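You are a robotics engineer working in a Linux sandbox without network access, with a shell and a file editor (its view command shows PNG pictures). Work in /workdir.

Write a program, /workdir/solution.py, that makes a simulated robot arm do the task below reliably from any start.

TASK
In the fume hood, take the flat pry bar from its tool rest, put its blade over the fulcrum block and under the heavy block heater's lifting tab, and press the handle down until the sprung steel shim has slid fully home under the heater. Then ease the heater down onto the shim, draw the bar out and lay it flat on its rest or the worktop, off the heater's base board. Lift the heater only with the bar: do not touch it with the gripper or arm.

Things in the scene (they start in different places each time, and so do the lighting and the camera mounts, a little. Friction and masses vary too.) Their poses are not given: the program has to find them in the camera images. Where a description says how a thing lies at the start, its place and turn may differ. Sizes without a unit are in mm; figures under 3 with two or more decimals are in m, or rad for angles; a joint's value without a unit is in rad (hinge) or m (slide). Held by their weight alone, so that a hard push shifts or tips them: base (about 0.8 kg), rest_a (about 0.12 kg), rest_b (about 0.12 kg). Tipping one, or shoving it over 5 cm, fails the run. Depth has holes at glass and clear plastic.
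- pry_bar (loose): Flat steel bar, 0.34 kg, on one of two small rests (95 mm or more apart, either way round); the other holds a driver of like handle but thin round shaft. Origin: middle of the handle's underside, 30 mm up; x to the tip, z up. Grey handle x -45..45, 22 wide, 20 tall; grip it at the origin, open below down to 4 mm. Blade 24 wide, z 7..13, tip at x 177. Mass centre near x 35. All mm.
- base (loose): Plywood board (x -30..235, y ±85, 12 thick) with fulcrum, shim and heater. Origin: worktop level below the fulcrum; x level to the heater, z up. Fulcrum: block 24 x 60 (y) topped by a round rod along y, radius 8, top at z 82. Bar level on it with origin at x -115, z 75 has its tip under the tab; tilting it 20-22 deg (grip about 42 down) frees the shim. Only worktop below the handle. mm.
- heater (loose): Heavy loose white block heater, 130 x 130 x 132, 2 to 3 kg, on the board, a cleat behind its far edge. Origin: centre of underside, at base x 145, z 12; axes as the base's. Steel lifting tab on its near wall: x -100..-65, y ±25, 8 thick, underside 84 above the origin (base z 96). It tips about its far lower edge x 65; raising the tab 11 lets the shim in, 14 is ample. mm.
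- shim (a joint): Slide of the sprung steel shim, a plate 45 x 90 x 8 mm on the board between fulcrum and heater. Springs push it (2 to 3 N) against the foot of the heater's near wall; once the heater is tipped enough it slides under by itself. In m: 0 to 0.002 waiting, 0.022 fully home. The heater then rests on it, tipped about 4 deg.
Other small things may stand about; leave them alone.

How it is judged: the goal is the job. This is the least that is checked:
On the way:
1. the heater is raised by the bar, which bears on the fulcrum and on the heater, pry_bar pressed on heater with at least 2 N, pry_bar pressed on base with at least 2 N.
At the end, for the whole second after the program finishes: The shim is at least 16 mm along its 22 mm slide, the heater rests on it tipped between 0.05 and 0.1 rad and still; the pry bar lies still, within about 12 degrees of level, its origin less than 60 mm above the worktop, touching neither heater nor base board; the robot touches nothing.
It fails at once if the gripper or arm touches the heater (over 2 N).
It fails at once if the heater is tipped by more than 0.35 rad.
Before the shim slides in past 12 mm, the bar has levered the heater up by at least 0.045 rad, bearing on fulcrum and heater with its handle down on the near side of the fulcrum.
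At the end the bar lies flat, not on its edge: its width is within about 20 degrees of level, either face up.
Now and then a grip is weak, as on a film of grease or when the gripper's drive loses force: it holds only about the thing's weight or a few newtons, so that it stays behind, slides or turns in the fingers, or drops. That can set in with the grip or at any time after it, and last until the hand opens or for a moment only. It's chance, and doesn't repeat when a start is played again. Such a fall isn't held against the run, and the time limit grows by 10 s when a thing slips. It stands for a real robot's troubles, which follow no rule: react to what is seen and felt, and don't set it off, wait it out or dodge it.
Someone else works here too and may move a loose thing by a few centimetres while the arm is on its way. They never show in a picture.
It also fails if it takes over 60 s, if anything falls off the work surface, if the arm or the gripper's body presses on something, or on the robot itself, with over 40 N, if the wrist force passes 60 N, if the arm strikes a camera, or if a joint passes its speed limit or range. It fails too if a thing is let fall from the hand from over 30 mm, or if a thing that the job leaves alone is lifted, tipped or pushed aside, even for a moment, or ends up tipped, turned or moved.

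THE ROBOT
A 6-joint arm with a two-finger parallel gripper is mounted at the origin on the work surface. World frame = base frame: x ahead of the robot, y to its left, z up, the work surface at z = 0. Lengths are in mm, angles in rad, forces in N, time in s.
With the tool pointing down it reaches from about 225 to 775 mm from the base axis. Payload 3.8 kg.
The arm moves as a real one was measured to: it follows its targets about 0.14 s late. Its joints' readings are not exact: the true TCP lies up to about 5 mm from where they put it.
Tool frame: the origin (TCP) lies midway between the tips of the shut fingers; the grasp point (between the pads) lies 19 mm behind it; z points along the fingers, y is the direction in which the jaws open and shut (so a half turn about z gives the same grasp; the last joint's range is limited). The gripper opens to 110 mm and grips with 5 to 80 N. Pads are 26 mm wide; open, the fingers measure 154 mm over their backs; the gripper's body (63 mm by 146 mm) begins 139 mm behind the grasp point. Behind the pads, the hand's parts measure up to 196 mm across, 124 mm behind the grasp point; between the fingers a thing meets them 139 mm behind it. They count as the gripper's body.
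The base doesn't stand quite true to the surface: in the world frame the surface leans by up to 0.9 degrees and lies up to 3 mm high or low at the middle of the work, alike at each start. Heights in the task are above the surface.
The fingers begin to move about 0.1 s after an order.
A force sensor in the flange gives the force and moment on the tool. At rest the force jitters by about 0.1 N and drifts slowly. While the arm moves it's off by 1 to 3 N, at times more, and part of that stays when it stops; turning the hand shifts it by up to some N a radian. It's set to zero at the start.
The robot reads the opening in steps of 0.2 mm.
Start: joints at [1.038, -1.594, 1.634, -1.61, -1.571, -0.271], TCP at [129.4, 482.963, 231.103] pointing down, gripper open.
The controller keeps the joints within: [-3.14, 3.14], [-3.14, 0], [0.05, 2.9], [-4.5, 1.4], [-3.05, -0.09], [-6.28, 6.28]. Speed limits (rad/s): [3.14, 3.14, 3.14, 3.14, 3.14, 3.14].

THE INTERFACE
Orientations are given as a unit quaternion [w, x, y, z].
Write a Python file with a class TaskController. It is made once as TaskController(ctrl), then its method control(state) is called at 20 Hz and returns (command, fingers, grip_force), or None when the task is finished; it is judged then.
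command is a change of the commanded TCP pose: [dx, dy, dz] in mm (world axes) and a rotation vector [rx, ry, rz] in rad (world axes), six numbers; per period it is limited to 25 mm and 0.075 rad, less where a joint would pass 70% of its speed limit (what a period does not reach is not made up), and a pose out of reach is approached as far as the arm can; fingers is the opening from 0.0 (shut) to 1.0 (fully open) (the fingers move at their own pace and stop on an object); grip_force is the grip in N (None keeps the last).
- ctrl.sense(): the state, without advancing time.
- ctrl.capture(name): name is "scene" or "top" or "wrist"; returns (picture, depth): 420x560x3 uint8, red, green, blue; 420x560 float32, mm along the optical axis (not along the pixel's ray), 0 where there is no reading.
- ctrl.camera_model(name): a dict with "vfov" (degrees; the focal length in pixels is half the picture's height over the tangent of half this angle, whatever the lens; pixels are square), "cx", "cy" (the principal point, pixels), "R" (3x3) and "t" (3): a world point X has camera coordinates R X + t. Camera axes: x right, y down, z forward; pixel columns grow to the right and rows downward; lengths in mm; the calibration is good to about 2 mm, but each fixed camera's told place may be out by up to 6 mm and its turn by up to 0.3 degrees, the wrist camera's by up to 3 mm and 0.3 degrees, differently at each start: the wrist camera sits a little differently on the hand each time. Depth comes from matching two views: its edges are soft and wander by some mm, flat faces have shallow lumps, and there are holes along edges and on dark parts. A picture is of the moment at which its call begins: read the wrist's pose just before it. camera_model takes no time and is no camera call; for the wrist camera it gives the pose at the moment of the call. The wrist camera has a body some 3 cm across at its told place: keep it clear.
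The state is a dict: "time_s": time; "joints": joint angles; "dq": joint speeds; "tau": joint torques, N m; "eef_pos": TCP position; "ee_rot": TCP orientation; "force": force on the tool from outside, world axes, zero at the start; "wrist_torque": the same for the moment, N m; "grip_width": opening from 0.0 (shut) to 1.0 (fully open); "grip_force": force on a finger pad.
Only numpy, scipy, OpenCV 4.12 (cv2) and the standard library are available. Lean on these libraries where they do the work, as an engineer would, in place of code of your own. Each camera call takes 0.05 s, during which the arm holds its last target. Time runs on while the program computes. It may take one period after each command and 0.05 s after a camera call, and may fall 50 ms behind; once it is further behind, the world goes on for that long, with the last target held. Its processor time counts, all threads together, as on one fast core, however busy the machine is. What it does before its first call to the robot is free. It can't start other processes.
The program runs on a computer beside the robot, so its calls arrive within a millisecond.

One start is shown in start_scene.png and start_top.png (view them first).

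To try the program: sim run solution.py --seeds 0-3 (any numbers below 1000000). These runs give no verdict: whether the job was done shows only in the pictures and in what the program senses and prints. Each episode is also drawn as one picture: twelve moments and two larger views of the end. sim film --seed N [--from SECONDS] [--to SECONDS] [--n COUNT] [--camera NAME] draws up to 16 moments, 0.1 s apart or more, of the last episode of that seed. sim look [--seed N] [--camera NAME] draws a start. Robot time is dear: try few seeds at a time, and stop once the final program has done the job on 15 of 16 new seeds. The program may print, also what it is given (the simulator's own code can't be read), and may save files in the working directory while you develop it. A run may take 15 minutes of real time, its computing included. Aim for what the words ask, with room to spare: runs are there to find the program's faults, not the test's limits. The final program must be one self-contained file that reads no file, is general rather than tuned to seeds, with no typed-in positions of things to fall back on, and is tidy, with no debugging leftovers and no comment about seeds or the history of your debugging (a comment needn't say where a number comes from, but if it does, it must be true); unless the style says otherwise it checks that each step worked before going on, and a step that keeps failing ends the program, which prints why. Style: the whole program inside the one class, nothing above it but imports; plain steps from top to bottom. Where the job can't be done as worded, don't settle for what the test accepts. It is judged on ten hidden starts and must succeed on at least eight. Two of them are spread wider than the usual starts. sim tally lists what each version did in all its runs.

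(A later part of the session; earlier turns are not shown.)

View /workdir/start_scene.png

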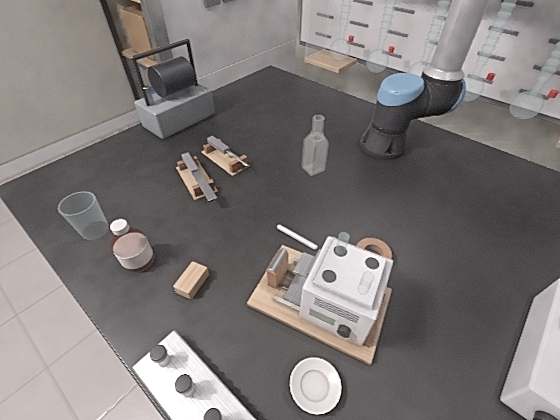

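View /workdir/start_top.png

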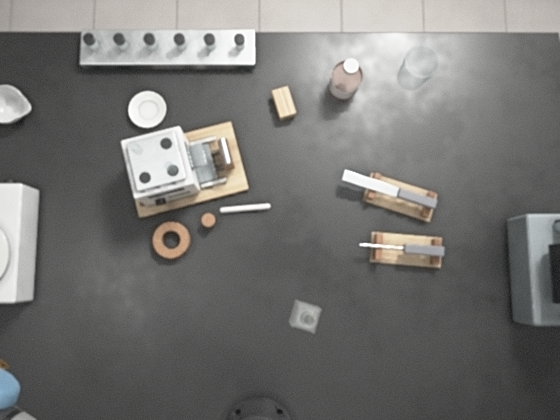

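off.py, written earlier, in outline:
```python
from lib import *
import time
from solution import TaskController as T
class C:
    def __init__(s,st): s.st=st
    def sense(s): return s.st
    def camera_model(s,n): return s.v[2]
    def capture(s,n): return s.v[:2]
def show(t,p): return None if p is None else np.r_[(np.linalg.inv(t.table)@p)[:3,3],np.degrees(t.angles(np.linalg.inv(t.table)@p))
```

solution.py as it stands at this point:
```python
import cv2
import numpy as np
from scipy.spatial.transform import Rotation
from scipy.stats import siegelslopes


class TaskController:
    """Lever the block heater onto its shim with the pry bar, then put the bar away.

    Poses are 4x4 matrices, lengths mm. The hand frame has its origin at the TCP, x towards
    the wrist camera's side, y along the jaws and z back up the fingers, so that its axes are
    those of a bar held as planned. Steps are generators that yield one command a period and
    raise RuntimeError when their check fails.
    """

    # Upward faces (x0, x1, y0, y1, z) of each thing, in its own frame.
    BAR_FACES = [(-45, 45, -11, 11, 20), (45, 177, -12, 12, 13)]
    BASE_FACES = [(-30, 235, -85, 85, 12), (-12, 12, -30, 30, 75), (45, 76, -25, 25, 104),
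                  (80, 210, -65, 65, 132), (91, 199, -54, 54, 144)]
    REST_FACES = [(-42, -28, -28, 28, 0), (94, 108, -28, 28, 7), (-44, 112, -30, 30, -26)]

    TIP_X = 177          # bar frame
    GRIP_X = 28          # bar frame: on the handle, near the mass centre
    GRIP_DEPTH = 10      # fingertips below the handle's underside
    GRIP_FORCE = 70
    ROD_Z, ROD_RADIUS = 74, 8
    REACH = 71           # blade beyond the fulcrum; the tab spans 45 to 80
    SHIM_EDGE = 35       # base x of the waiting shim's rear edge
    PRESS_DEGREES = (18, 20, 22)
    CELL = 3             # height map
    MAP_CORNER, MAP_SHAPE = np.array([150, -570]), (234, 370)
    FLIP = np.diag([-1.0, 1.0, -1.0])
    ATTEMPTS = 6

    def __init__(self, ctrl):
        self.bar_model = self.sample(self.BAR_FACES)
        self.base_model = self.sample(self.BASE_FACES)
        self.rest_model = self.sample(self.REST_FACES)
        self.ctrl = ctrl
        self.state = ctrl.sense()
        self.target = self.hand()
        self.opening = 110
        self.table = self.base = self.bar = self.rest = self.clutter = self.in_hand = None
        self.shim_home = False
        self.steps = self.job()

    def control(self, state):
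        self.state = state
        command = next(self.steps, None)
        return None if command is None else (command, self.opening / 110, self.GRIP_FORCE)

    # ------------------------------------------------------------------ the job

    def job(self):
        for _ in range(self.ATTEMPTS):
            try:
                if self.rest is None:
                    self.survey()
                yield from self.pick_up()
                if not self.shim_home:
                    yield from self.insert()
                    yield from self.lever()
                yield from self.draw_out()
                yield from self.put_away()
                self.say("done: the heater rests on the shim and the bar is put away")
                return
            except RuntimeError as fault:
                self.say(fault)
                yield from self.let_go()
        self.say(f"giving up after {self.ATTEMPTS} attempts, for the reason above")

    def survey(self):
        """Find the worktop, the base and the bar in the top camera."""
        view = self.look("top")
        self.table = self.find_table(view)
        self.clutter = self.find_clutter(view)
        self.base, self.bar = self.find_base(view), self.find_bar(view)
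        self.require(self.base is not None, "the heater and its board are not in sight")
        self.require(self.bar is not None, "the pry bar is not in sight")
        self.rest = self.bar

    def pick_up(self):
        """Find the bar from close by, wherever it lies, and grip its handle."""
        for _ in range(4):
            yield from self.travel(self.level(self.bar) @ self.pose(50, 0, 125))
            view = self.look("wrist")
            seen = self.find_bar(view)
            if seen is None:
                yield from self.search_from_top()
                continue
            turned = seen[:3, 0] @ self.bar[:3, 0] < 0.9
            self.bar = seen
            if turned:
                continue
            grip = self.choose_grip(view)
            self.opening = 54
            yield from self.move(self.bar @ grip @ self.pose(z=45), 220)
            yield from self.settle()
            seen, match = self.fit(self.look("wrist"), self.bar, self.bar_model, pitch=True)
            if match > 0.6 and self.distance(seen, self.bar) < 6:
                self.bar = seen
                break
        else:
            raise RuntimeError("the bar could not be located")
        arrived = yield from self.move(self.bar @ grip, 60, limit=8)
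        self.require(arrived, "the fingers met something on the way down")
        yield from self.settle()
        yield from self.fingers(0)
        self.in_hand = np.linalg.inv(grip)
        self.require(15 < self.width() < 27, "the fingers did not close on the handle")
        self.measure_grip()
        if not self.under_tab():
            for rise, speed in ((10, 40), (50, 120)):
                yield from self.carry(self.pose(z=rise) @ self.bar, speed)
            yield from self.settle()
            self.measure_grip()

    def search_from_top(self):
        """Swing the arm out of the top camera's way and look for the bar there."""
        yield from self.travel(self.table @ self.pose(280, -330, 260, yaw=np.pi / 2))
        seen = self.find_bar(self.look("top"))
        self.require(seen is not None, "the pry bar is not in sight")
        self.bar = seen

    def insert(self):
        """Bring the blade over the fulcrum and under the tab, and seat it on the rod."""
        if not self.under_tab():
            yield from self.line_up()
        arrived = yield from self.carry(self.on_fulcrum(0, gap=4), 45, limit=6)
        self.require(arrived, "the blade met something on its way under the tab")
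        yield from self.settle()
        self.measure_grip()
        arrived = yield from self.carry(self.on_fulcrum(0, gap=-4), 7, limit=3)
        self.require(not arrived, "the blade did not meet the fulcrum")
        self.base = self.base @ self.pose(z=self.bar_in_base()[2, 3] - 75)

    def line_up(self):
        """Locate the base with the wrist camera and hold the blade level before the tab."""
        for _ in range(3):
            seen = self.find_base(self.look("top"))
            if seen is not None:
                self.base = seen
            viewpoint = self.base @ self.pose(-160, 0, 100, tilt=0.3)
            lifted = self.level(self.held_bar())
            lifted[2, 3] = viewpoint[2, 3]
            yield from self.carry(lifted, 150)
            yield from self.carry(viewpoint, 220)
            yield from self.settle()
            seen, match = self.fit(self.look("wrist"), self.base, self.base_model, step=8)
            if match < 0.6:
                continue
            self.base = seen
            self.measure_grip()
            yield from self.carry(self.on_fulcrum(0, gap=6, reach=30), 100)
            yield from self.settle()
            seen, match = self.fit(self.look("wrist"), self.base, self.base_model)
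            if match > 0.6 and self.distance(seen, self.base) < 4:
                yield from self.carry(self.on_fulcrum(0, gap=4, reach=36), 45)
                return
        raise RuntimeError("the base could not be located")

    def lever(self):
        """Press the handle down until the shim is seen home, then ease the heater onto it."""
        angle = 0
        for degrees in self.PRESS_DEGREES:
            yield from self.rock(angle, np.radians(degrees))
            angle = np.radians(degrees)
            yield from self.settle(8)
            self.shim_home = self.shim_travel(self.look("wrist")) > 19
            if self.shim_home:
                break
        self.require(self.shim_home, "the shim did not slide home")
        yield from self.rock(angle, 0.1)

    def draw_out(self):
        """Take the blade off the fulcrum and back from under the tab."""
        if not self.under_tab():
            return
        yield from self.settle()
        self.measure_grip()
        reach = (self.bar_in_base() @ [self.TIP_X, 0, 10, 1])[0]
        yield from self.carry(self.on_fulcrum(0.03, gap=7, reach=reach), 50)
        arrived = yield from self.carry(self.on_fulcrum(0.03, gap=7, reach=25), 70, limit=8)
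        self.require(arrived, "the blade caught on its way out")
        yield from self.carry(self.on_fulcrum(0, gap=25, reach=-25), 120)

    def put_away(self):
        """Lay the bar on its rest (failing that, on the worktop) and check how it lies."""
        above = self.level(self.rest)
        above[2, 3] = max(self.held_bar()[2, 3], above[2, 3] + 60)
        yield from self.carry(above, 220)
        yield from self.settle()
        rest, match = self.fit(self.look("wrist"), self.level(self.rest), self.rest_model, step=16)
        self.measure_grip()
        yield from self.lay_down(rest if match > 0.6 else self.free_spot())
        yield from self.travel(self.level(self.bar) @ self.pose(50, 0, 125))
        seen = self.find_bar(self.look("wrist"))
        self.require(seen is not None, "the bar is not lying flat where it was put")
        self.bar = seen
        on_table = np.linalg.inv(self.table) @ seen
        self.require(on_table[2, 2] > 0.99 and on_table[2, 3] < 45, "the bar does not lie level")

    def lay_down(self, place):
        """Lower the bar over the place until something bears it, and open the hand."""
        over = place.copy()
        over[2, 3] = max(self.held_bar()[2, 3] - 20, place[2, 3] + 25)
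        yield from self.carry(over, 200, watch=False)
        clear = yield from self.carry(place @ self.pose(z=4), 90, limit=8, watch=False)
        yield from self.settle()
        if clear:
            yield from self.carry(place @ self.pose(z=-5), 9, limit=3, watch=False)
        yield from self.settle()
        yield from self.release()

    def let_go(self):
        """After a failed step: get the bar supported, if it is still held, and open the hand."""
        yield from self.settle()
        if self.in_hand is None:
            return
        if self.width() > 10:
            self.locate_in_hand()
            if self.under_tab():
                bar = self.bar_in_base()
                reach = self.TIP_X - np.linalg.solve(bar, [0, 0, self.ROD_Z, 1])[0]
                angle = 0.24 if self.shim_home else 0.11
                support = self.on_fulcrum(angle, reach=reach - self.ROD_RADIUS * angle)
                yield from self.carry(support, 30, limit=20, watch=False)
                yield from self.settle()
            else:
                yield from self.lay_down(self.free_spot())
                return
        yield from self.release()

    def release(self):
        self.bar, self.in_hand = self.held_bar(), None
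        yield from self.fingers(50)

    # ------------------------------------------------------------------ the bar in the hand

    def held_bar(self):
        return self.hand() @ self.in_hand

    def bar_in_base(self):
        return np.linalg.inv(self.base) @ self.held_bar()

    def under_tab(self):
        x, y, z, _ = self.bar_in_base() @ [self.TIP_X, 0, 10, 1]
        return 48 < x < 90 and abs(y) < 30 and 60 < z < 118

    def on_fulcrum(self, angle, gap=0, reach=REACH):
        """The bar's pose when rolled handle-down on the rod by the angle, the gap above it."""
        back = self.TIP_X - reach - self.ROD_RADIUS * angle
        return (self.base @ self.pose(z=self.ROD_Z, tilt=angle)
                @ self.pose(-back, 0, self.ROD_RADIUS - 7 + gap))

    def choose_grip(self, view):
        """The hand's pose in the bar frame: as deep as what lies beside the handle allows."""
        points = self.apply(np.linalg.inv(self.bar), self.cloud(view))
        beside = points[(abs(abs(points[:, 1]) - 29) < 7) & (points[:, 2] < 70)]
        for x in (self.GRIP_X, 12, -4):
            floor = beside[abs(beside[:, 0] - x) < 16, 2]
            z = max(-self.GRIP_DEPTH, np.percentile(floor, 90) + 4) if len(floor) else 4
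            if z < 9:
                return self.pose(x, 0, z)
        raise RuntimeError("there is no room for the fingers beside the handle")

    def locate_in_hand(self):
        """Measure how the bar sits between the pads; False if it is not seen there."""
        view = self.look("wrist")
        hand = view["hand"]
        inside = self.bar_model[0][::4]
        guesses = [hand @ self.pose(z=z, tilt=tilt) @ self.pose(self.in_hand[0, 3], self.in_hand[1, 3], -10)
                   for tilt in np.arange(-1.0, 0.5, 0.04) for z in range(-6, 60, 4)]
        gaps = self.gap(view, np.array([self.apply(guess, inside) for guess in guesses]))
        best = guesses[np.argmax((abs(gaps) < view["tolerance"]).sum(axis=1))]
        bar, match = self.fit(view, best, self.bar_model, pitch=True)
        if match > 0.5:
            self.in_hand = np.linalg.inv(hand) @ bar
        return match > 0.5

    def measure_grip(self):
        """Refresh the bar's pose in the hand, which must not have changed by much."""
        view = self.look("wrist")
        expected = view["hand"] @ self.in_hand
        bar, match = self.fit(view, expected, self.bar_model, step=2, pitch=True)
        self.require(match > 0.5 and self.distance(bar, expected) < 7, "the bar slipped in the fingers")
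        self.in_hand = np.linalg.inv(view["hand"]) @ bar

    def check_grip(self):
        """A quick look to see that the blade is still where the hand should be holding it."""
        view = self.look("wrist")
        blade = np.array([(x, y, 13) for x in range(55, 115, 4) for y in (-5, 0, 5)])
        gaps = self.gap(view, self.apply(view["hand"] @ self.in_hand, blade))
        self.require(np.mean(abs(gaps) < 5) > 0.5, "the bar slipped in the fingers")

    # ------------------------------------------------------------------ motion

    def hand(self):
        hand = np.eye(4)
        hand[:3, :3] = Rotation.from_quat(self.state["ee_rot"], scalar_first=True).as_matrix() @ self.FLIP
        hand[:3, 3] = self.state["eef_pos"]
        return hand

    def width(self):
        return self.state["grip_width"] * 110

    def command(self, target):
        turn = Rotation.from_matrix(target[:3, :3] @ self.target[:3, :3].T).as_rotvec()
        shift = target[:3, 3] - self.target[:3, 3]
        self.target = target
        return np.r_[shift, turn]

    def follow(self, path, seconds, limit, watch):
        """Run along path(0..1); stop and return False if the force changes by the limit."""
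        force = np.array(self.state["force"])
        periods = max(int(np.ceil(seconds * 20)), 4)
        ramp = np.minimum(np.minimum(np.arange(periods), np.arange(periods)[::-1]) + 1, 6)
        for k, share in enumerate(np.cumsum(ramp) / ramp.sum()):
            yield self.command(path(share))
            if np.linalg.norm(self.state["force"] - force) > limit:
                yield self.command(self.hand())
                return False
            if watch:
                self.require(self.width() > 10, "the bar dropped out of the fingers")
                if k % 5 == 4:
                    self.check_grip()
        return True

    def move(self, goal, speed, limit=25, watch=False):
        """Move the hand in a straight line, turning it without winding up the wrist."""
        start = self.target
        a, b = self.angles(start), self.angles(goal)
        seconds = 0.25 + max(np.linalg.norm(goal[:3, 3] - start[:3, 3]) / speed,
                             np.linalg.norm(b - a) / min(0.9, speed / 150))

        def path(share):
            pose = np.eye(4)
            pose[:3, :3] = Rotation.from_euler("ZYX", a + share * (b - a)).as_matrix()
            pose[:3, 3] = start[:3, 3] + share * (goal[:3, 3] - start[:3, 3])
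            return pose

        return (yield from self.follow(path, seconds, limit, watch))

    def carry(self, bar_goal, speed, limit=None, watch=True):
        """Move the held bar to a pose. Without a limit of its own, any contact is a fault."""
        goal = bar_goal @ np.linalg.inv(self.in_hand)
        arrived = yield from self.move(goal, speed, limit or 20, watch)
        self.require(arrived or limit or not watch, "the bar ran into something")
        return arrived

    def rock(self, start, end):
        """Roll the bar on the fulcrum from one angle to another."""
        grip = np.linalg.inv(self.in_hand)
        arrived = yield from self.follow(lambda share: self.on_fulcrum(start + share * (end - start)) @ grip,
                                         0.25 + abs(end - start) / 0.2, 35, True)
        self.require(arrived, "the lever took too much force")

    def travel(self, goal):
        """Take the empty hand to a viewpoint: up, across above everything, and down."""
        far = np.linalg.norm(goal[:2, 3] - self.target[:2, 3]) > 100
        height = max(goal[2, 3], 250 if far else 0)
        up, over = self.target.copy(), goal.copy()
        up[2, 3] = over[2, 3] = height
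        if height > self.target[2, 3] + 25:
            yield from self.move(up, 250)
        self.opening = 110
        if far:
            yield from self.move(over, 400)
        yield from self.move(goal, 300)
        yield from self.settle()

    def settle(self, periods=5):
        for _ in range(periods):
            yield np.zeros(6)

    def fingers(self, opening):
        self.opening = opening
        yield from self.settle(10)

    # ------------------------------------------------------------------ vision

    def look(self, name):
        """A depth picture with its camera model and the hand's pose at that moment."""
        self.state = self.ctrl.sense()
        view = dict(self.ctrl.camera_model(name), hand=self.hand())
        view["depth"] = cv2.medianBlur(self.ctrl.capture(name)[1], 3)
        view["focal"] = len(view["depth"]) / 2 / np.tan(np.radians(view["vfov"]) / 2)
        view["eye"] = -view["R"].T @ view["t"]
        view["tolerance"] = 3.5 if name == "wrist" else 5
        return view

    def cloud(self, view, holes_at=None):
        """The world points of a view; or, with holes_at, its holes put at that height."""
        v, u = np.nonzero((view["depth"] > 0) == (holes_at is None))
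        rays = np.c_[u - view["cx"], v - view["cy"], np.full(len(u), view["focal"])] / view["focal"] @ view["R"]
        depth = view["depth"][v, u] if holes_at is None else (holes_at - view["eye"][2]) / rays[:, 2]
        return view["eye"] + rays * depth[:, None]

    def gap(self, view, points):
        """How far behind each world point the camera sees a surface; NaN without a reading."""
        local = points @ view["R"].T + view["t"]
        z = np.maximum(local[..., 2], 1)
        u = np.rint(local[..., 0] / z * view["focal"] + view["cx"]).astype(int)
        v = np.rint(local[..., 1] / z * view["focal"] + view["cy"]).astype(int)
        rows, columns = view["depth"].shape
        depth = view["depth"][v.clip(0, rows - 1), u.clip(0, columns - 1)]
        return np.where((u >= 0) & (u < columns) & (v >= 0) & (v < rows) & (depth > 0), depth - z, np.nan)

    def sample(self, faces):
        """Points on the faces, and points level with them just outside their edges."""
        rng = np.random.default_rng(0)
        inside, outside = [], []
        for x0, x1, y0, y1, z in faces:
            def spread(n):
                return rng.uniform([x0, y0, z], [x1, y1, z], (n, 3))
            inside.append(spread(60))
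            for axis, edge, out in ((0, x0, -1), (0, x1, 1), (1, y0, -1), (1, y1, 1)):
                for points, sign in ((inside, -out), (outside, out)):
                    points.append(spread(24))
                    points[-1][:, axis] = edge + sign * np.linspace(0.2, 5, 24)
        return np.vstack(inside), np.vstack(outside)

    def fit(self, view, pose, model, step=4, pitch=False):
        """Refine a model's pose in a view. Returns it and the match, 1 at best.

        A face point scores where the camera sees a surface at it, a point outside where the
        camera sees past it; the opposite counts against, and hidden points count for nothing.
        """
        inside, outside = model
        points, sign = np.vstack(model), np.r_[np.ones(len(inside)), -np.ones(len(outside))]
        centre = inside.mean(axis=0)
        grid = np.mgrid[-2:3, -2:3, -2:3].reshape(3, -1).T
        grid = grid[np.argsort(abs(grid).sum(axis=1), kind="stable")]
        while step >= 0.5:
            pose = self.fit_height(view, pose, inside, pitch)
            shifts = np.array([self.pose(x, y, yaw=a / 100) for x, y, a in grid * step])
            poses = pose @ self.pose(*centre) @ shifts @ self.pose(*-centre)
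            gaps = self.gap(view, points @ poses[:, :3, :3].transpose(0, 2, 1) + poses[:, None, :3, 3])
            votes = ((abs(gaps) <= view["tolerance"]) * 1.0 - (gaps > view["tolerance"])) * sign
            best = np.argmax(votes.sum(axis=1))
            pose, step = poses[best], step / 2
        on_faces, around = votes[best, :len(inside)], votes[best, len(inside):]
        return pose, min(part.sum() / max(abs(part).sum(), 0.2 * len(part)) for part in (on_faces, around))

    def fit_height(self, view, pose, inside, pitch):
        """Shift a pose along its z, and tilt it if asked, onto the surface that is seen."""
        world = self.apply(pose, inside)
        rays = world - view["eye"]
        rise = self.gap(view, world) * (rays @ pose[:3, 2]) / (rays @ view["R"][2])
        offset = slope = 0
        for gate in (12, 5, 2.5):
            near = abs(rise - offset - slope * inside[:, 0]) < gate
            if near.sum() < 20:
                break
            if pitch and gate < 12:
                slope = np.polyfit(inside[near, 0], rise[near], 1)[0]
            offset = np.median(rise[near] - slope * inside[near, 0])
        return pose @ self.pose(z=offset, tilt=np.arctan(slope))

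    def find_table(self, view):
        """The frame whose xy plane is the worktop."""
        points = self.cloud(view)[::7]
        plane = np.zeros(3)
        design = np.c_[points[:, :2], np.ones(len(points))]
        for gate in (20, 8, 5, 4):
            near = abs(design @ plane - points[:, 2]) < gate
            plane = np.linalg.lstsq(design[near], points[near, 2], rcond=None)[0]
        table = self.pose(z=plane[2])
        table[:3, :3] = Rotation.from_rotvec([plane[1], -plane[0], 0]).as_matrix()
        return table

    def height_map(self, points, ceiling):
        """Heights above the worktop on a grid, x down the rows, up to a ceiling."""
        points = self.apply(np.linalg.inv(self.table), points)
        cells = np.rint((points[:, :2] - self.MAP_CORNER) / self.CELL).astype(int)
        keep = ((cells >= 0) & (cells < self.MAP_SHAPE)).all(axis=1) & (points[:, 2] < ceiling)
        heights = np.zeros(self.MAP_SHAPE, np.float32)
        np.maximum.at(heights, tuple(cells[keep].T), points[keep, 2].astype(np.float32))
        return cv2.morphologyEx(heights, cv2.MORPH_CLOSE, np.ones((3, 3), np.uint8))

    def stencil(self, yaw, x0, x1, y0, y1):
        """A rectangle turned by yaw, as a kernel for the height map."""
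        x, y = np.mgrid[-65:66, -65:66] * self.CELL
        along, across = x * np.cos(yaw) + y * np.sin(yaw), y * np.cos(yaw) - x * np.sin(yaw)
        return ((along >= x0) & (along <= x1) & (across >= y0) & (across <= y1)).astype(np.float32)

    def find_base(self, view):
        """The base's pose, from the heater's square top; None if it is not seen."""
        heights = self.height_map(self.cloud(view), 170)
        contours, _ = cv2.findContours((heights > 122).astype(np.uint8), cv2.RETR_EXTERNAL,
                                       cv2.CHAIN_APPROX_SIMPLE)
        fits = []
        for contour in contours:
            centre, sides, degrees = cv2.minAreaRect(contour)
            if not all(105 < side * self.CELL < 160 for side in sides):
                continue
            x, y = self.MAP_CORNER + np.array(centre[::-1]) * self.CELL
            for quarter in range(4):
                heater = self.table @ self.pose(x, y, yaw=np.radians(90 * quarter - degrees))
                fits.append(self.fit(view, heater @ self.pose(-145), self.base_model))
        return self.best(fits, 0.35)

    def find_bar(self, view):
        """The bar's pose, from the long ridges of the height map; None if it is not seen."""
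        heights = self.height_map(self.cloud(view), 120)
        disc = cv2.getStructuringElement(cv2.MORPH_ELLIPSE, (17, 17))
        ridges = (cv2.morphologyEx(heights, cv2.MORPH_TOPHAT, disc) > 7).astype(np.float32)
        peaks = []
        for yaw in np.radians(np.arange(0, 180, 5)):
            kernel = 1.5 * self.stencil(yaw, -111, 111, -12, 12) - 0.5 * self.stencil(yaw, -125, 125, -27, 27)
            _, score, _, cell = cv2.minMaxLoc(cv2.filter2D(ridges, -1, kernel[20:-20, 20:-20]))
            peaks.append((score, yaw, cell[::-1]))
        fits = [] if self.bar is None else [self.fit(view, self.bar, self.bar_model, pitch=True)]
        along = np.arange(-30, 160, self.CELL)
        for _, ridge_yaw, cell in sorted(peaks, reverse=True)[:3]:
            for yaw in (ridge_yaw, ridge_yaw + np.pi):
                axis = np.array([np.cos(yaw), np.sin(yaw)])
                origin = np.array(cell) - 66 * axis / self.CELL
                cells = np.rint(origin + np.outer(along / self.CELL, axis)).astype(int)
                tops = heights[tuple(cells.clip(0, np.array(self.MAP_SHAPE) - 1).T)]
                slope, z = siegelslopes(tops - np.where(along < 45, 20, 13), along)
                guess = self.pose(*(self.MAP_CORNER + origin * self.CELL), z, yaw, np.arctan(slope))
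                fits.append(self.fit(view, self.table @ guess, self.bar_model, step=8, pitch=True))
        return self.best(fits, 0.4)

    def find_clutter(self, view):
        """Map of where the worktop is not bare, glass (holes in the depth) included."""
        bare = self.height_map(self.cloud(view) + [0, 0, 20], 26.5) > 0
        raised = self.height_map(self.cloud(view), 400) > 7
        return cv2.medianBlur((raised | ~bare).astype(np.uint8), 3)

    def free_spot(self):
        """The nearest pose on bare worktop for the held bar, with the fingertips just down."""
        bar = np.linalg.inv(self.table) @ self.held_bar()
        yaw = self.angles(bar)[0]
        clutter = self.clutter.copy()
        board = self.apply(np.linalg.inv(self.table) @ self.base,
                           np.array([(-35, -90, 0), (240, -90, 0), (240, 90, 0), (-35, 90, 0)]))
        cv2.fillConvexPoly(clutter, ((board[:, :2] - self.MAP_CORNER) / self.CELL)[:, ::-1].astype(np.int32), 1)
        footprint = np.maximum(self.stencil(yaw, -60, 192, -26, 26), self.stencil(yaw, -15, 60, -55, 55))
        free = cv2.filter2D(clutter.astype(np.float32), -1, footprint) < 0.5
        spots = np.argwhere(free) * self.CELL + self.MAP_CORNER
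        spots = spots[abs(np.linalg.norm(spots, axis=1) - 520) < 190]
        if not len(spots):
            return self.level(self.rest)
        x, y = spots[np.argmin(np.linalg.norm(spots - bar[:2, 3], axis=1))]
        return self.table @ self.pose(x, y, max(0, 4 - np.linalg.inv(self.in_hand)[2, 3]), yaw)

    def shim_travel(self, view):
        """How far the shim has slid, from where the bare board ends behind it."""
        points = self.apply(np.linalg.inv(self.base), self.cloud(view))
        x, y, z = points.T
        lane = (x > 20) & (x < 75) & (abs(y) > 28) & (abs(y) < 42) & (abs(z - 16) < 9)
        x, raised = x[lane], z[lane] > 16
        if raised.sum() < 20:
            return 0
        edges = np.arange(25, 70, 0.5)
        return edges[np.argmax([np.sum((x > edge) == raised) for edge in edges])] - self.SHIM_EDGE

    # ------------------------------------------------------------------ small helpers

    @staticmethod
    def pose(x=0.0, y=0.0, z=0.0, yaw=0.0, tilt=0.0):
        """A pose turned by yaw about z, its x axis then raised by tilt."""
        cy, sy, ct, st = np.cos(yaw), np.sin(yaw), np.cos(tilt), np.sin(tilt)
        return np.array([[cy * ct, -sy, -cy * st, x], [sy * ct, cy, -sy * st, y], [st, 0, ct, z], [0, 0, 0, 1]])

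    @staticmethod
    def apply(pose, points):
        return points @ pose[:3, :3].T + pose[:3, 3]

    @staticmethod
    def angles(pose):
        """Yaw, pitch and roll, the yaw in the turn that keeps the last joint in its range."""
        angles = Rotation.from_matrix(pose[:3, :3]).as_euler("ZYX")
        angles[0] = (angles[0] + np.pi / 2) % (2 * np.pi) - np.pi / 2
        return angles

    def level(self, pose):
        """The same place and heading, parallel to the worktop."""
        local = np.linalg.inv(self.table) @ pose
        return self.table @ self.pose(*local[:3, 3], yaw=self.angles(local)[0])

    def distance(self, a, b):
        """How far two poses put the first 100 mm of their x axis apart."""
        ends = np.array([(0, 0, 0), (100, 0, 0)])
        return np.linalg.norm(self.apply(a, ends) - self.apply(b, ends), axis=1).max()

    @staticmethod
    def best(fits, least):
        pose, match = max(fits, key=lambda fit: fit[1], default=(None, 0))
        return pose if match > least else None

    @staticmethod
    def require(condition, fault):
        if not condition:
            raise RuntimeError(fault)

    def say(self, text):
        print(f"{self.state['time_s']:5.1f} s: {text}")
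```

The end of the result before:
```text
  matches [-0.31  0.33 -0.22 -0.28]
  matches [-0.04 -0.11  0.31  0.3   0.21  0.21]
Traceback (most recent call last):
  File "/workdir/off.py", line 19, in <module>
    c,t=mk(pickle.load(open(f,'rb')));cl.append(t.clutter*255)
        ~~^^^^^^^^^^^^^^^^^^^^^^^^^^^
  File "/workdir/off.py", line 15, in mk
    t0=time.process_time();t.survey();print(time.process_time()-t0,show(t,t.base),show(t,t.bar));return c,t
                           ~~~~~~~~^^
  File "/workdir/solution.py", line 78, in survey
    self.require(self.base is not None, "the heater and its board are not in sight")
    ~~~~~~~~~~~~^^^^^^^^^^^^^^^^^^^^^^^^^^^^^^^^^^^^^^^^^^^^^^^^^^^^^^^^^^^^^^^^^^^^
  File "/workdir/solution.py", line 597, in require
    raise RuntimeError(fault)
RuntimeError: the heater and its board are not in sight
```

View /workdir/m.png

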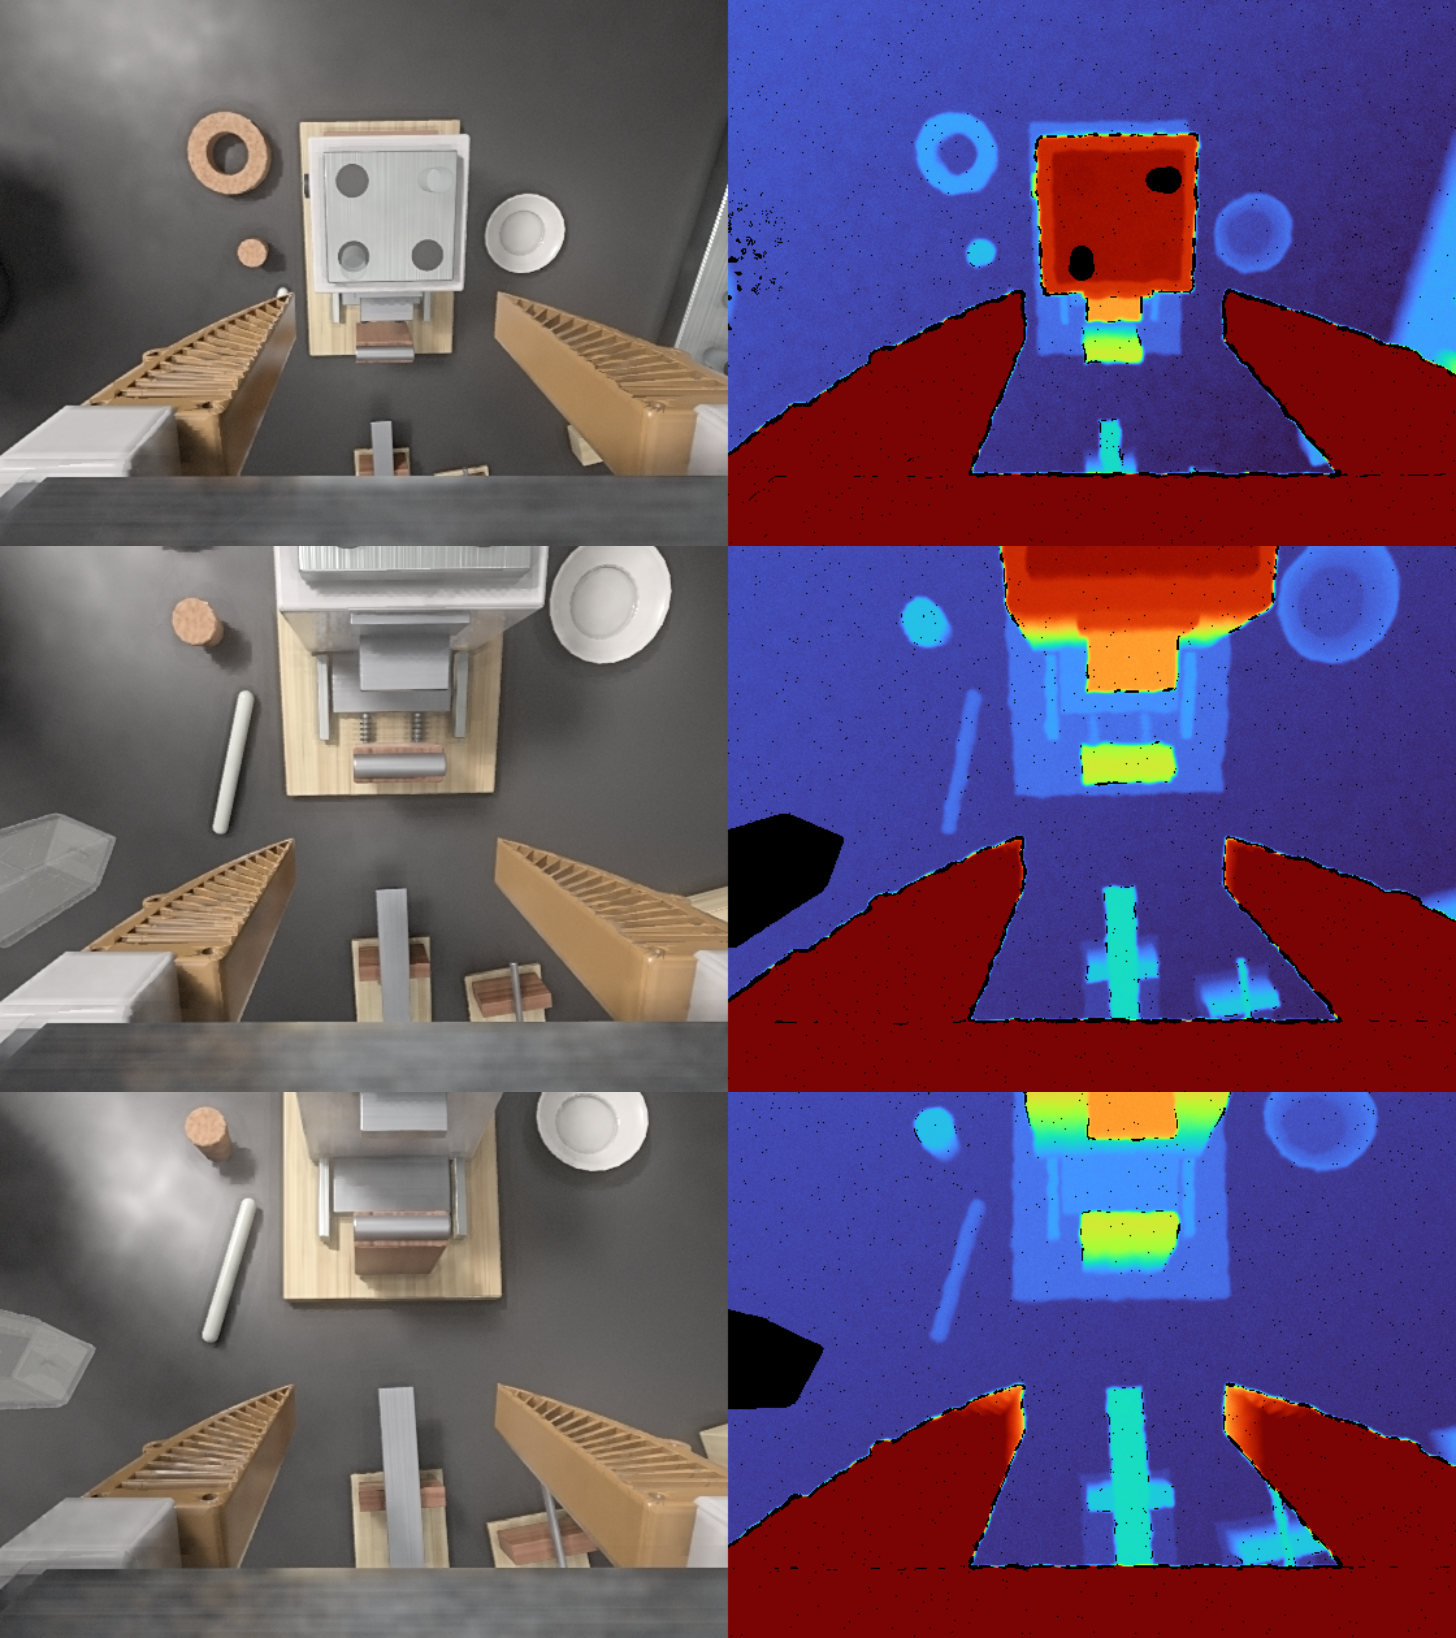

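```bash
cd /workdir; python3 - <<'E'
s=open('solution.py').read()
s=s.replace('''        on_faces, around = votes[best, :len(inside)], votes[best, len(inside):]
        return pose, min(part.sum() / max(abs(part).sum(), 0.2 * len(part)) for part in (on_faces, around))
''','''        on_faces, around = votes[best, :len(inside)], votes[best, len(inside):]
        return pose, np.mean([part.sum() / max(abs(part).sum(), 0.2 * len(part)) for part in (on_faces, around)])
''')
open('solution.py','w').write(s)
E
wc -l solution.py; OMP_NUM_THREADS=1 python3 off.py
```

```text
600 solution.py
  matches [0.25 0.54 0.25 0.3 ]
  matches [0.39 0.37 0.47 0.47 0.43 0.34]
2.761640068 [556.71 136.99  -2.54  87.17   0.     0.  ] [ 610.75 -275.57   27.39  103.85    0.58   -0.02]
  matches [0.32 0.28 0.49 0.32]
  matches [0.42 0.45 0.45 0.44 0.23 0.28]
2.6224203500000005 [626.12  93.81  -2.07 109.82   0.     0.  ] [ 516.3  -269.76   22.89  -84.83   -4.97   -0.56]
  matches [0.31 0.27 0.48 0.28]
  matches [0.4  0.35 0.42 0.44 0.51 0.46]
2.84339592 [507.89  26.79  -2.91  99.41   0.     0.  ] [ 555.19 -244.15   24.46  100.44   -0.73   -0.01]
b0 [509.85  17.99   0.22  99.41   0.     0.  ] 0.7086841167757298
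b0 [509.82  19.33   0.2   99.7    0.     0.  ] 0.711060507482108
b0 [509.82  19.55   0.23  99.41   0.     0.  ] 0.7108259482453031
shim -4.0
0.7399934879999996
b1 [510.95  18.23   1.54  99.99   0.     0.  ] 0.8389227079874562
b1 [511.09  18.07   1.56  99.99   0.     0.  ] 0.8329397550661761
b1 [510.87  18.24   1.58  99.99   0.     0.  ] 0.8473118677294669
shim -1.0
0.6139466099999993
b2 [511.31  16.29   1.66  99.41   0.     0.  ] 0.8623167430060107
b2 [511.36  16.11   1.67  99.99   0.     0.  ] 0.8578141345543723
b2 [511.25  16.3    1.67  99.41   0.     0.  ] 0.8658754618672206
shim 1.0
0.5555508870000008
  matches [0.8  0.77 0.56 0.77 0.57 0.78 0.56]
r0 [ 560.93 -255.46   32.4   101.88   -0.01   -0.01]
[ 28.   0. -10.]
rest [ 561.84 -255.78   32.7   102.45    0.      0.  ] 0.50619715046913
2.05721473
  matches [0.88 0.88 0.58 0.88 0.55 0.88 0.77]
r1 [ 561.1  -255.69   32.79  102.27    0.17   -0.02]
[ 28.   0. -10.]
rest [ 561.48 -255.09   32.73  102.27    0.      0.  ] 0.563996288277142
2.269551238000002
  matches [0.89 0.89 0.46 0.89 0.66 0.88 0.65]
r2 [ 560.43 -255.32   32.82  101.69    0.02   -0.02]
[ 28.   0. -10.]
rest [ 560.34 -257.38   32.97  101.69    0.      0.  ] 0.5714122224765392
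2.035430303000002
r3 True [-0.06  0.19  9.2 ] [ 0.3  14.48  0.07]
rest [ 562.26 -257.02   32.87  102.45    0.      0.  ] 0.6045428072218987
rest [ 566.15 -256.32   32.91  104.45    0.      0.  ] 0.6324574765168824
rest [ 569.52 -255.7    32.79  106.17    0.      0.  ] 0.6505050505050505
0.5258339829999983
r4 True [-0.54  1.86  9.25] [-0.89 14.64 -0.22]
rest [ 564.04 -256.67   32.81  103.02    0.      0.  ] 0.6555555555555556
rest [ 575.31 -254.65   32.88  109.61    0.      0.  ] 0.5716292134831461
rest [ 570.51 -254.37   32.85  106.75    0.      0.  ] 0.6524547803617571
0.5269215430000003
r5 True [-0.07  2.16  9.07] [-1.18 14.64 -0.3 ]
rest [ 564.22 -257.4    32.9   103.31    0.      0.  ] 0.6467532467532467
rest [ 566.53 -256.54   32.9   104.45    0.      0.  ] 0.6470198675496689
rest [ 564.19 -257.39   32.87  103.31    0.      0.  ] 0.634115884115884
0.5207433660000014
```

```bash
cd /workdir; cat > v.py <<'E'
from off import *
ims=[]
for f in sorted(glob.glob('d/p_*'))[::-1]:
    D=pickle.load(open(f,'rb'));c=C(D['st']);t=T(c);c.v=D['top'];v=t.look('top');t.table=t.find_table(v)
    h=t.height_map(t.cloud(v),120)
    r=cv2.morphologyEx(h, cv2.MORPH_TOPHAT, cv2.getStructuringElement(cv2.MORPH_ELLIPSE, (17, 17)))>7
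    ims.append(np.hstack([col(h,0,60,h>-1),col(r*1.,0,1,h>-1),col(t.find_clutter(v)*1.,0,1,h>-1)]))
cv2.imwrite('m.png',cv2.resize(np.vstack(ims),None,fx=1.6,fy=1.6))
D=pickle.load(open('d/close.pkl','rb'));ims=[]
for k in ('r0','r1','r2'):
    c.v=D[k];c.st=D[k][3];v=t.look('wrist');B=t.table@t.pose(560.8,-255.5,32.7,np.radians(102))
    P=t.apply(np.linalg.inv(B),t.cloud(v))
    for z,x0,x1 in((0,-60,0),(7,80,120),(-26,-70,140),(20,-60,60),(13,50,200)):
        q=P[(abs(P[:,2]-z)<1.5)&(abs(P[:,1])<40)&(P[:,0]>x0)&(P[:,0]<x1)];print(k,z,np.percentile(q[:,:2],[2,98],axis=0).T.ravel())
E
python3 v.py
```

View /workdir/m.png

```text
r0 0 [-40.68 -24.37 -28.41  28.79]
r0 7 [ 94.25 106.06 -27.64  27.76]
r0 -26 [-32.42  96.45 -35.42  34.08]
r0 20 [-39.    41.54  -8.93   9.34]
r0 13 [ 52.78 174.23 -10.64   9.84]
r1 0 [-41.43 -27.89 -29.28  27.64]
r1 7 [ 86.97 106.46 -29.28  27.31]
r1 -26 [-50.72  95.05 -34.57  34.  ]
r1 20 [-40.94  41.51  -9.46   9.42]
r1 13 [ 52.48 173.36 -10.91  10.01]
r2 0 [-41.33  -9.46 -27.95  28.93]
r2 7 [ 91.99 106.53 -28.76  28.42]
r2 -26 [-51.02  94.73 -35.1   34.13]
r2 20 [-41.52  41.84 -20.02   9.88]
r2 13 [ 52.13 159.81 -11.22  10.55]
```

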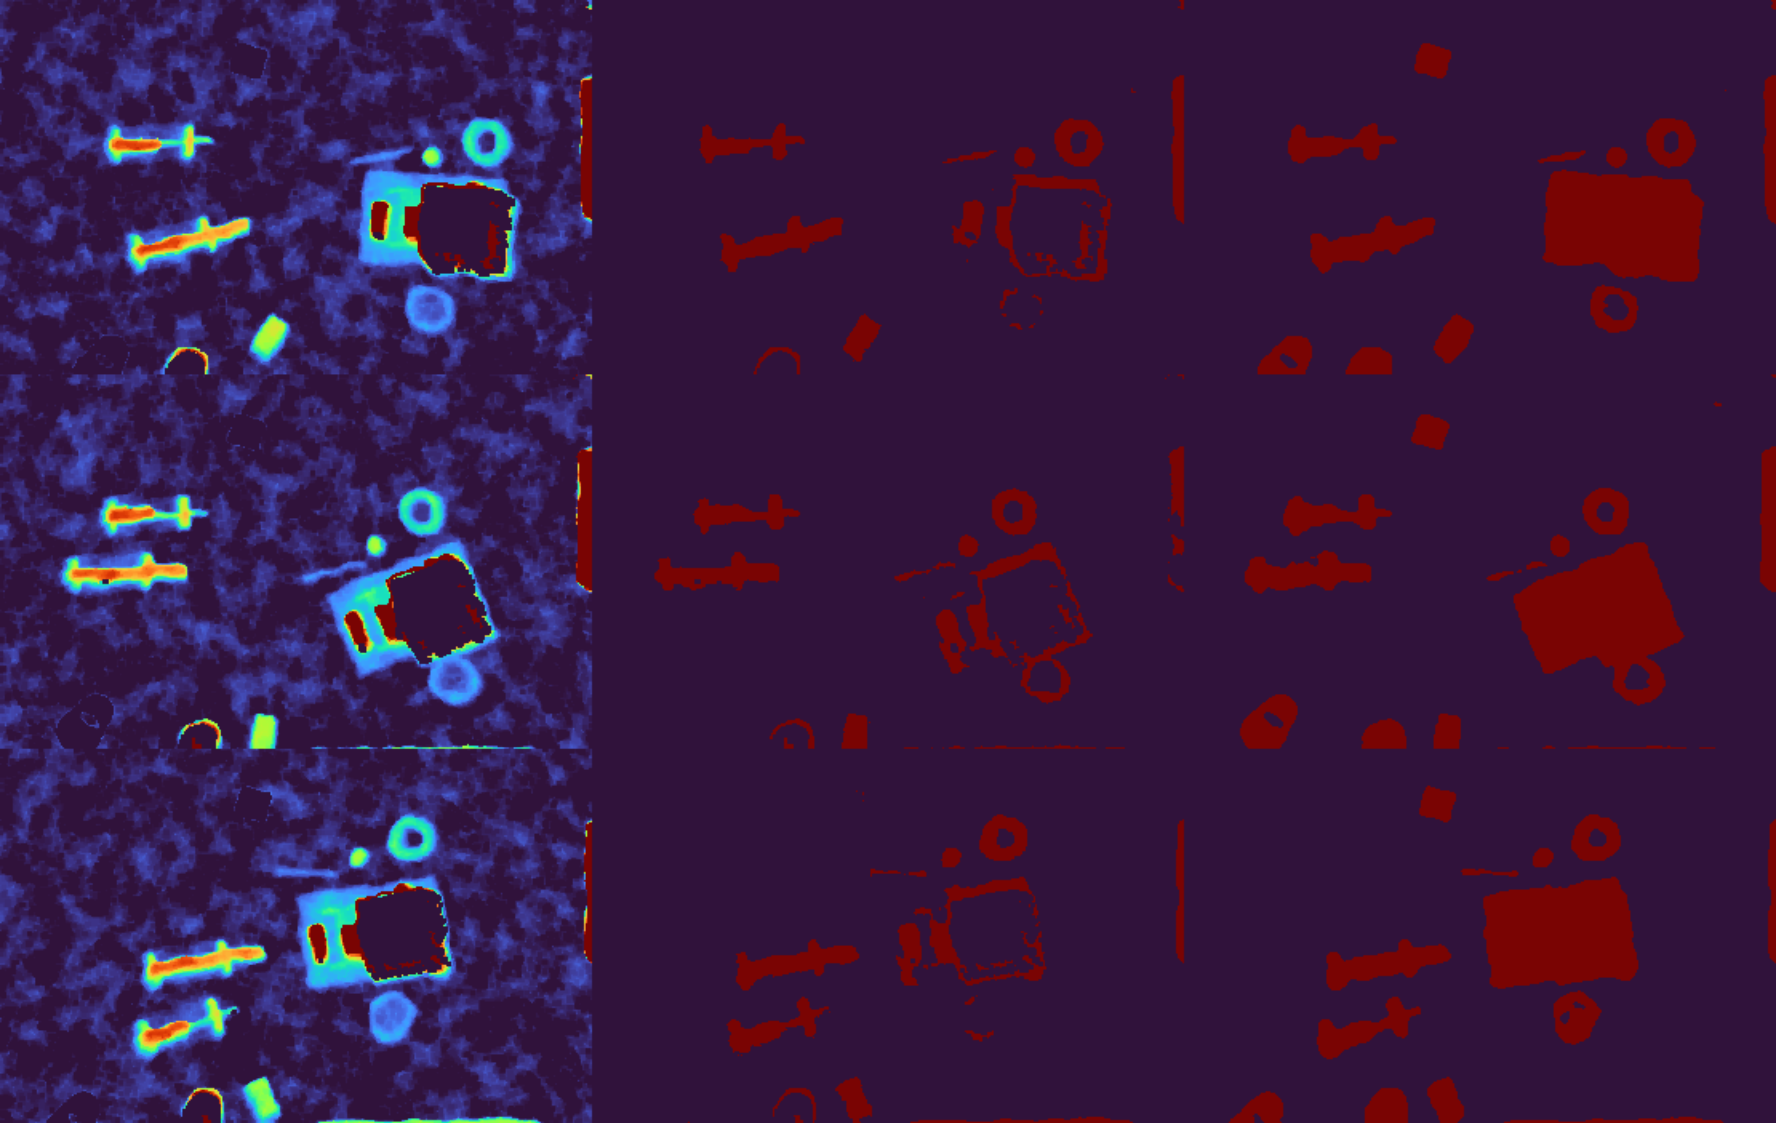

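```bash
cd /workdir; cat > ed.py <<'E'
import re
class Ed:
    def __init__(s): s.t=open('solution.py').read()
    def r(s,a,b):
        assert s.t.count(a)>=1,a
        s.t=s.t.replace(a,b)
    def m(s,name,new):
        p=re.compile(r'^    def '+name+r'\(.*?(?=^    (def |@|# ---)|\Z)',re.S|re.M)
        assert p.search(s.t),name
        s.t=p.sub(lambda _:(new.strip('\n')+'\n\n') if new else '',s.t,1)
    def w(s): open('solution.py','w').write(s.t.rstrip('\n')+'\n')
E
python3 - <<'E'
from ed import *
e=Ed()
e.r('''        self.bar_model = self.sample(self.BAR_FACES)
        self.base_model = self.sample(self.BASE_FACES)
        self.rest_model = self.sample(self.REST_FACES)
''','''        self.bar_model = self.sample(self.BAR_FACES)
        self.base_model = self.sample(self.BASE_FACES)
        self.rest_model = self.sample(self.REST_FACES)
''')
e.r("[(-42, -28, -28, 28, 0), (94, 108, -28, 28, 7), (-44, 112, -30, 30, -26)]","[(-43, -27, -30, 30, 0), (92, 108, -30, 30, 7), (-51, 116, -35, 35, -26)]")
e.m('look','''
    def look(self, name):
        """A depth picture with its camera model and the hand's pose at that moment."""
        self.state = self.ctrl.sense()
        view = dict(self.ctrl.camera_model(name), hand=self.hand())
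        depth = cv2.medianBlur(self.ctrl.capture(name)[1], 3)
        focal = len(depth) / 2 / np.tan(np.radians(view["vfov"]) / 2)
        lens = np.array([[focal, 0, view["cx"]], [0, focal, view["cy"]], [0, 0, 1]])
        view.update(depth=depth, projection=lens @ np.c_[view["R"], view["t"]], eye=-view["R"].T @ view["t"])
        view["tolerance"], view["least_match"] = (2.5, 0.55) if name == "wrist" else (6, 0.35)
        return view
''')
e.m('cloud','''
    def cloud(self, view):
        """The world points of a view."""
        v, u = np.nonzero(view["depth"])
        depth = view["depth"][v, u]
        return view["eye"] + np.c_[u * depth, v * depth, depth] @ np.linalg.inv(view["projection"][:, :3]).T
''')
e.m('gap','''
    def gaps(self, view, poses, points):
        """How far behind each point, in each pose, the camera sees a surface; NaN if it sees none."""
        matrices = (view["projection"] @ np.reshape(poses, (-1, 4, 4))).transpose(1, 0, 2).astype(np.float32)
        u, v, z = matrices @ np.c_[points, np.ones(len(points))].T.astype(np.float32)
        depth = cv2.remap(view["depth"], u / z, v / z, cv2.INTER_NEAREST)
        return np.where(depth > 0, depth - z, np.nan)
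''')
e.r('''        centre = inside.mean(axis=0)
        grid = np.mgrid[-2:3, -2:3, -2:3].reshape(3, -1).T
        grid = grid[np.argsort(abs(grid).sum(axis=1), kind="stable")]
''','''        centre = inside.mean(axis=0)
        grid = np.mgrid[-2:3, -2:3, -2:3].reshape(3, -1).T
        grid = grid[np.argsort(abs(grid).sum(axis=1), kind="stable")]
''')
e.m('fit','''
    def fit(self, view, pose, model, step=4, pitch=False):
        """Refine a model's pose in a view. Returns it and the match, 1 at best.

        A face point scores where the camera sees a surface at it, a point outside where the
        camera sees past it; the opposite counts against, and hidden points count for nothing.
        """
        inside, outside = model
        points, sign = np.vstack(model), np.repeat(np.int8([1, -1]), [len(inside), len(outside)])
        centre = inside.mean(axis=0)
        grid = np.mgrid[-2:3, -2:3, -2:3].reshape(3, -1).T
        grid = grid[np.argsort(abs(grid).sum(axis=1), kind="stable")]
        shifts = np.tile(np.eye(4), (len(grid), 1, 1))
        while step > 0.4:
            pose = self.fit_height(view, pose, inside, pitch)
            shifts[:, :2, 3] = grid[:, :2] * step
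            shifts[:, :3, :3] = Rotation.from_rotvec(grid * [0, 0, step / 120]).as_matrix()
            poses = pose @ self.pose(*centre) @ shifts @ self.pose(*-centre)
            gaps = self.gaps(view, poses, points)
            votes = ((abs(gaps) <= view["tolerance"]).astype(np.int8) - (gaps > view["tolerance"])) * sign
            best = np.argmax(votes.sum(axis=1))
            pose, step = poses[best], step * 0.6
        parts = np.split(votes[best], [len(inside)])
        return pose, np.mean([part.sum() / max(abs(part).sum(), 0.2 * len(part)) for part in parts])
''')
e.r('''        world = self.apply(pose, inside)
        rays = world - view["eye"]
        rise = self.gap(view, world) *''','''        rays = self.apply(pose, inside) - view["eye"]
        rise = self.gaps(view, pose, inside)[0] *''')
e.r("self.gap(view, np.array([self.apply(guess, inside) for guess in guesses]))","self.gaps(view, guesses, inside)")
e.r('self.gap(view, self.apply(view["hand"] @ self.in_hand, blade))','self.gaps(view, view["hand"] @ self.in_hand, blade)')
e.r('''    def stencil(self, yaw, x0, x1, y0, y1):
        """A rectangle turned by yaw, as a kernel for the height map."""
        x, y = np.mgrid[-65:66, -65:66] * self.CELL
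''','''    def stencil(self, yaw, x0, x1, y0, y1, size=65):
        """A rectangle turned by yaw, as a kernel for the height map."""
        x, y = np.mgrid[-size:size + 1, -size:size + 1] * self.CELL
''')
e.r("self.best(fits, 0.35)","self.best(view, fits)")
e.m('find_bar','''
    def find_bar(self, view):
        """The bar's pose, from the best long ridge of the height map; None if it is not seen."""
        heights = self.height_map(self.cloud(view), 152)
        relief = cv2.morphologyEx(heights, cv2.MORPH_TOPHAT, cv2.getStructuringElement(cv2.MORPH_ELLIPSE, (17, 17)))
        ridges = (relief > np.maximum(7, 0.55 * cv2.dilate(relief, np.ones((5, 5))))).astype(np.float32)
        peaks = []
        for yaw in np.radians(np.arange(0, 180, 6)):
            kernel = 3 * self.stencil(yaw, -111, 111, -12, 12, 44) - self.stencil(yaw, -125, 125, -27, 27, 44)
            _, score, _, cell = cv2.minMaxLoc(cv2.filter2D(ridges, -1, kernel))
            peaks.append((score, yaw, cell[::-1]))
        _, ridge_yaw, middle = max(peaks)
        fits = [] if self.bar is None else [self.fit(view, self.bar, self.bar_model, pitch=True)]
        along = np.arange(-30, 160, self.CELL)
        for yaw in (ridge_yaw, ridge_yaw + np.pi):
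            axis = np.array([np.cos(yaw), np.sin(yaw)]) / self.CELL
            origin = middle - self.MIDDLE_X * axis
            cells = np.rint(origin + np.outer(along, axis)).astype(int).clip(0, np.array(self.MAP_SHAPE) - 1)
            slope, z = siegelslopes(heights[tuple(cells.T)] - np.where(along < 45, 20, 13), along)
            guess = self.pose(*(self.MAP_CORNER + origin * self.CELL), z, yaw, np.arctan(slope))
            fits.append(self.fit(view, self.table @ guess, self.bar_model, step=6, pitch=True))
        return self.best(view, fits)
''')
e.m('find_clutter','''
    def find_clutter(self, view):
        """Map of where the worktop is not seen bare, which takes in glass (holes in the depth)."""
        points = self.cloud(view)
        seen = self.height_map(points + [0, 0, 20], 27) > 0
        return cv2.medianBlur((~seen | (self.height_map(points, 400) > 7)).astype(np.uint8), 3)
''')
e.r('''    def best(fits, least):
        pose, match = max(fits, key=lambda fit: fit[1], default=(None, 0))
        return pose if match > least else None''','''    def best(view, fits):
        pose, match = max(fits, key=lambda fit: fit[1], default=(None, 0))
        return pose if match > view["least_match"] else None''')
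e.r("    TIP_X = 177          # bar frame\n","    TIP_X, MIDDLE_X = 177, 66    # bar frame\n")
e.r("if self.rest is None:\n                    self.survey()","if self.base is None or self.bar is None:\n                    self.survey()")
e.r("        self.rest = self.bar\n","")
e.r('''            yield from self.travel(self.level(self.bar) @ self.pose(50, 0, 125))
            view = self.look("wrist")
            seen = self.find_bar(view)
            if seen is None:
                yield from self.search_from_top()
                continue
            turned = seen[:3, 0] @ self.bar[:3, 0] < 0.9
            self.bar = seen
            if turned:
                continue
            grip = self.choose_grip(view)
''','''            view = yield from self.view_bar()
            seen = self.find_bar(view)
            if seen is None:
                yield from self.search_from_top()
                continue
            self.bar = seen
            if self.rest is None:
                self.rest = seen
            grip = self.choose_grip(view)
            if seen[:3, 0] @ self.target[:3, 0] < 0.8:
                yield from self.move(self.level(seen) @ self.pose(self.GRIP_X, 0, 130), 300)
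''')
e.r('''    def search_from_top(self):''','''    def view_bar(self):
        """Take a wrist picture from above where the bar was last known, whichever end is which."""
        middle = self.level(self.bar @ self.pose(self.MIDDLE_X))
        if middle[:3, 0] @ self.target[:3, 0] < -0.3:
            middle = middle @ self.pose(yaw=np.pi)
        viewpoint = middle @ self.pose(-20, 0, 130)
        viewpoint[2, 3] = max(viewpoint[2, 3], 165)
        yield from self.travel(viewpoint)
        return self.look("wrist")

    def search_from_top(self):''')
e.r('''        yield from self.travel(self.level(self.bar) @ self.pose(50, 0, 125))
        seen = self.find_bar(self.look("wrist"))
''','''        seen = self.find_bar((yield from self.view_bar()))
''')
e.r('''        above = self.level(self.rest)
''','''        above = self.level(self.rest) @ self.pose(-45)
''')
e.w()
E
sed -i 's/t.best=lambda f,l:(print(.  matches.,np.array(\[x\[1\] for x in f\])),ob(f,l))\[1\]/t.best=lambda l,f:(print("  matches",np.array([x[1] for x in f])),ob(l,f))[1]/; s/t.bar=p;/t.bar=t.rest=p;/' off.py; OMP_NUM_THREADS=1 python3 off.py
```

```text
  matches [0.26 0.54 0.26 0.3 ]
  matches [0.39 0.34]
1.9885852739999998 [555.7  136.9   -2.81  86.79   0.     0.  ] [371.59 529.68  71.63   0.84  -1.91  -0.03]
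  matches [0.31 0.27 0.49 0.3 ]
  matches [0.44 0.46]
1.4687099529999998 [625.25  94.45  -4.06 110.02   0.     0.  ] [ 516.5  -269.72   22.93  -85.91   -4.78    0.18]
  matches [0.3  0.26 0.48 0.29]
  matches [0.37 0.31]
1.456004546 [507.98  26.78  -2.89  99.49   0.     0.  ] [362.7  538.07  71.19   0.44  -1.88  -0.01]
b0 [509.86  18.55   0.25  99.16   0.     0.  ] 0.6692307692307693
b0 [509.59  18.8    0.24  99.11   0.     0.  ] 0.6699200275174133
b0 [509.9   18.42   0.25  99.35   0.     0.  ] 0.6647509578544062
shim -3.0
0.1278689479999997
b1 [510.61  17.92   1.57 100.39   0.     0.  ] 0.8006168208718847
b1 [510.59  17.91   1.6  100.34   0.     0.  ] 0.7984835952577888
b1 [510.98  18.32   1.56  99.73   0.     0.  ] 0.8220970553863249
shim -1.0
0.12534013500000007
b2 [511.53  17.25   1.68  99.56   0.     0.  ] 0.8132757210427113
b2 [511.17  16.59   1.7   99.45   0.     0.  ] 0.8006035934868052
b2 [511.63  17.17   1.64  99.59   0.     0.  ] 0.8090496775565161
shim 1.0
0.12437218100000003
  matches [0.   0.78 0.54]
r0 [ 560.9  -255.47   32.58  101.78    0.1    -0.  ]
[ 28.   0. -10.]
rest [ 561.4  -255.82   32.54  102.53    0.      0.  ] 0.6778311641865311
0.8455930619999998
  matches [0.85 0.85 0.61]
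r1 [ 561.51 -255.34   32.78  102.4     0.19   -0.  ]
[ 28.   0. -10.]
rest [ 562.19 -257.84   32.71  102.09    0.      0.  ] 0.6929859322369725
0.8425578970000007
  matches [0.84 0.86 0.68]
r2 [ 560.5  -255.12   32.87  102.      0.07    0.  ]
[ 28.   0. -10.]
rest [ 561.73 -257.56   32.88  101.9     0.      0.  ] 0.7182630906768839
0.8563097699999993
r3 True [-0.03  1.37  9.16] [-0.28 14.52 -0.07]
rest [ 563.11 -257.25   32.82  102.82    0.      0.  ] 0.7573863636363636
rest [ 563.23 -257.23   32.8   102.9     0.      0.  ] 0.7573863636363636
rest [ 563.73 -256.32   32.74  103.7     0.      0.  ] 0.7454545454545454
0.0946922869999991
r4 True [-0.71  1.61  9.3 ] [-0.54 14.66 -0.14]
rest [ 562.82 -257.28   32.64  102.84    0.      0.  ] 0.783652312599681
rest [ 562.45 -257.     32.57  102.68    0.      0.  ] 0.7912280701754386
rest [ 519.43 -262.54   28.66   83.21    0.      0.  ] 0.25238828967642524
0.10589609700000047
r5 True [-0.51  0.02  9.32] [ 0.51 14.66  0.13]
rest [ 563.14 -256.82   32.84  103.16    0.      0.  ] 0.7782126168224299
rest [ 563.56 -256.84   32.82  103.34    0.      0.  ] 0.7737612414036326
rest [ 563.32 -256.93   32.81  103.33    0.      0.  ] 0.7694309712528096
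0.07366874100000054
```

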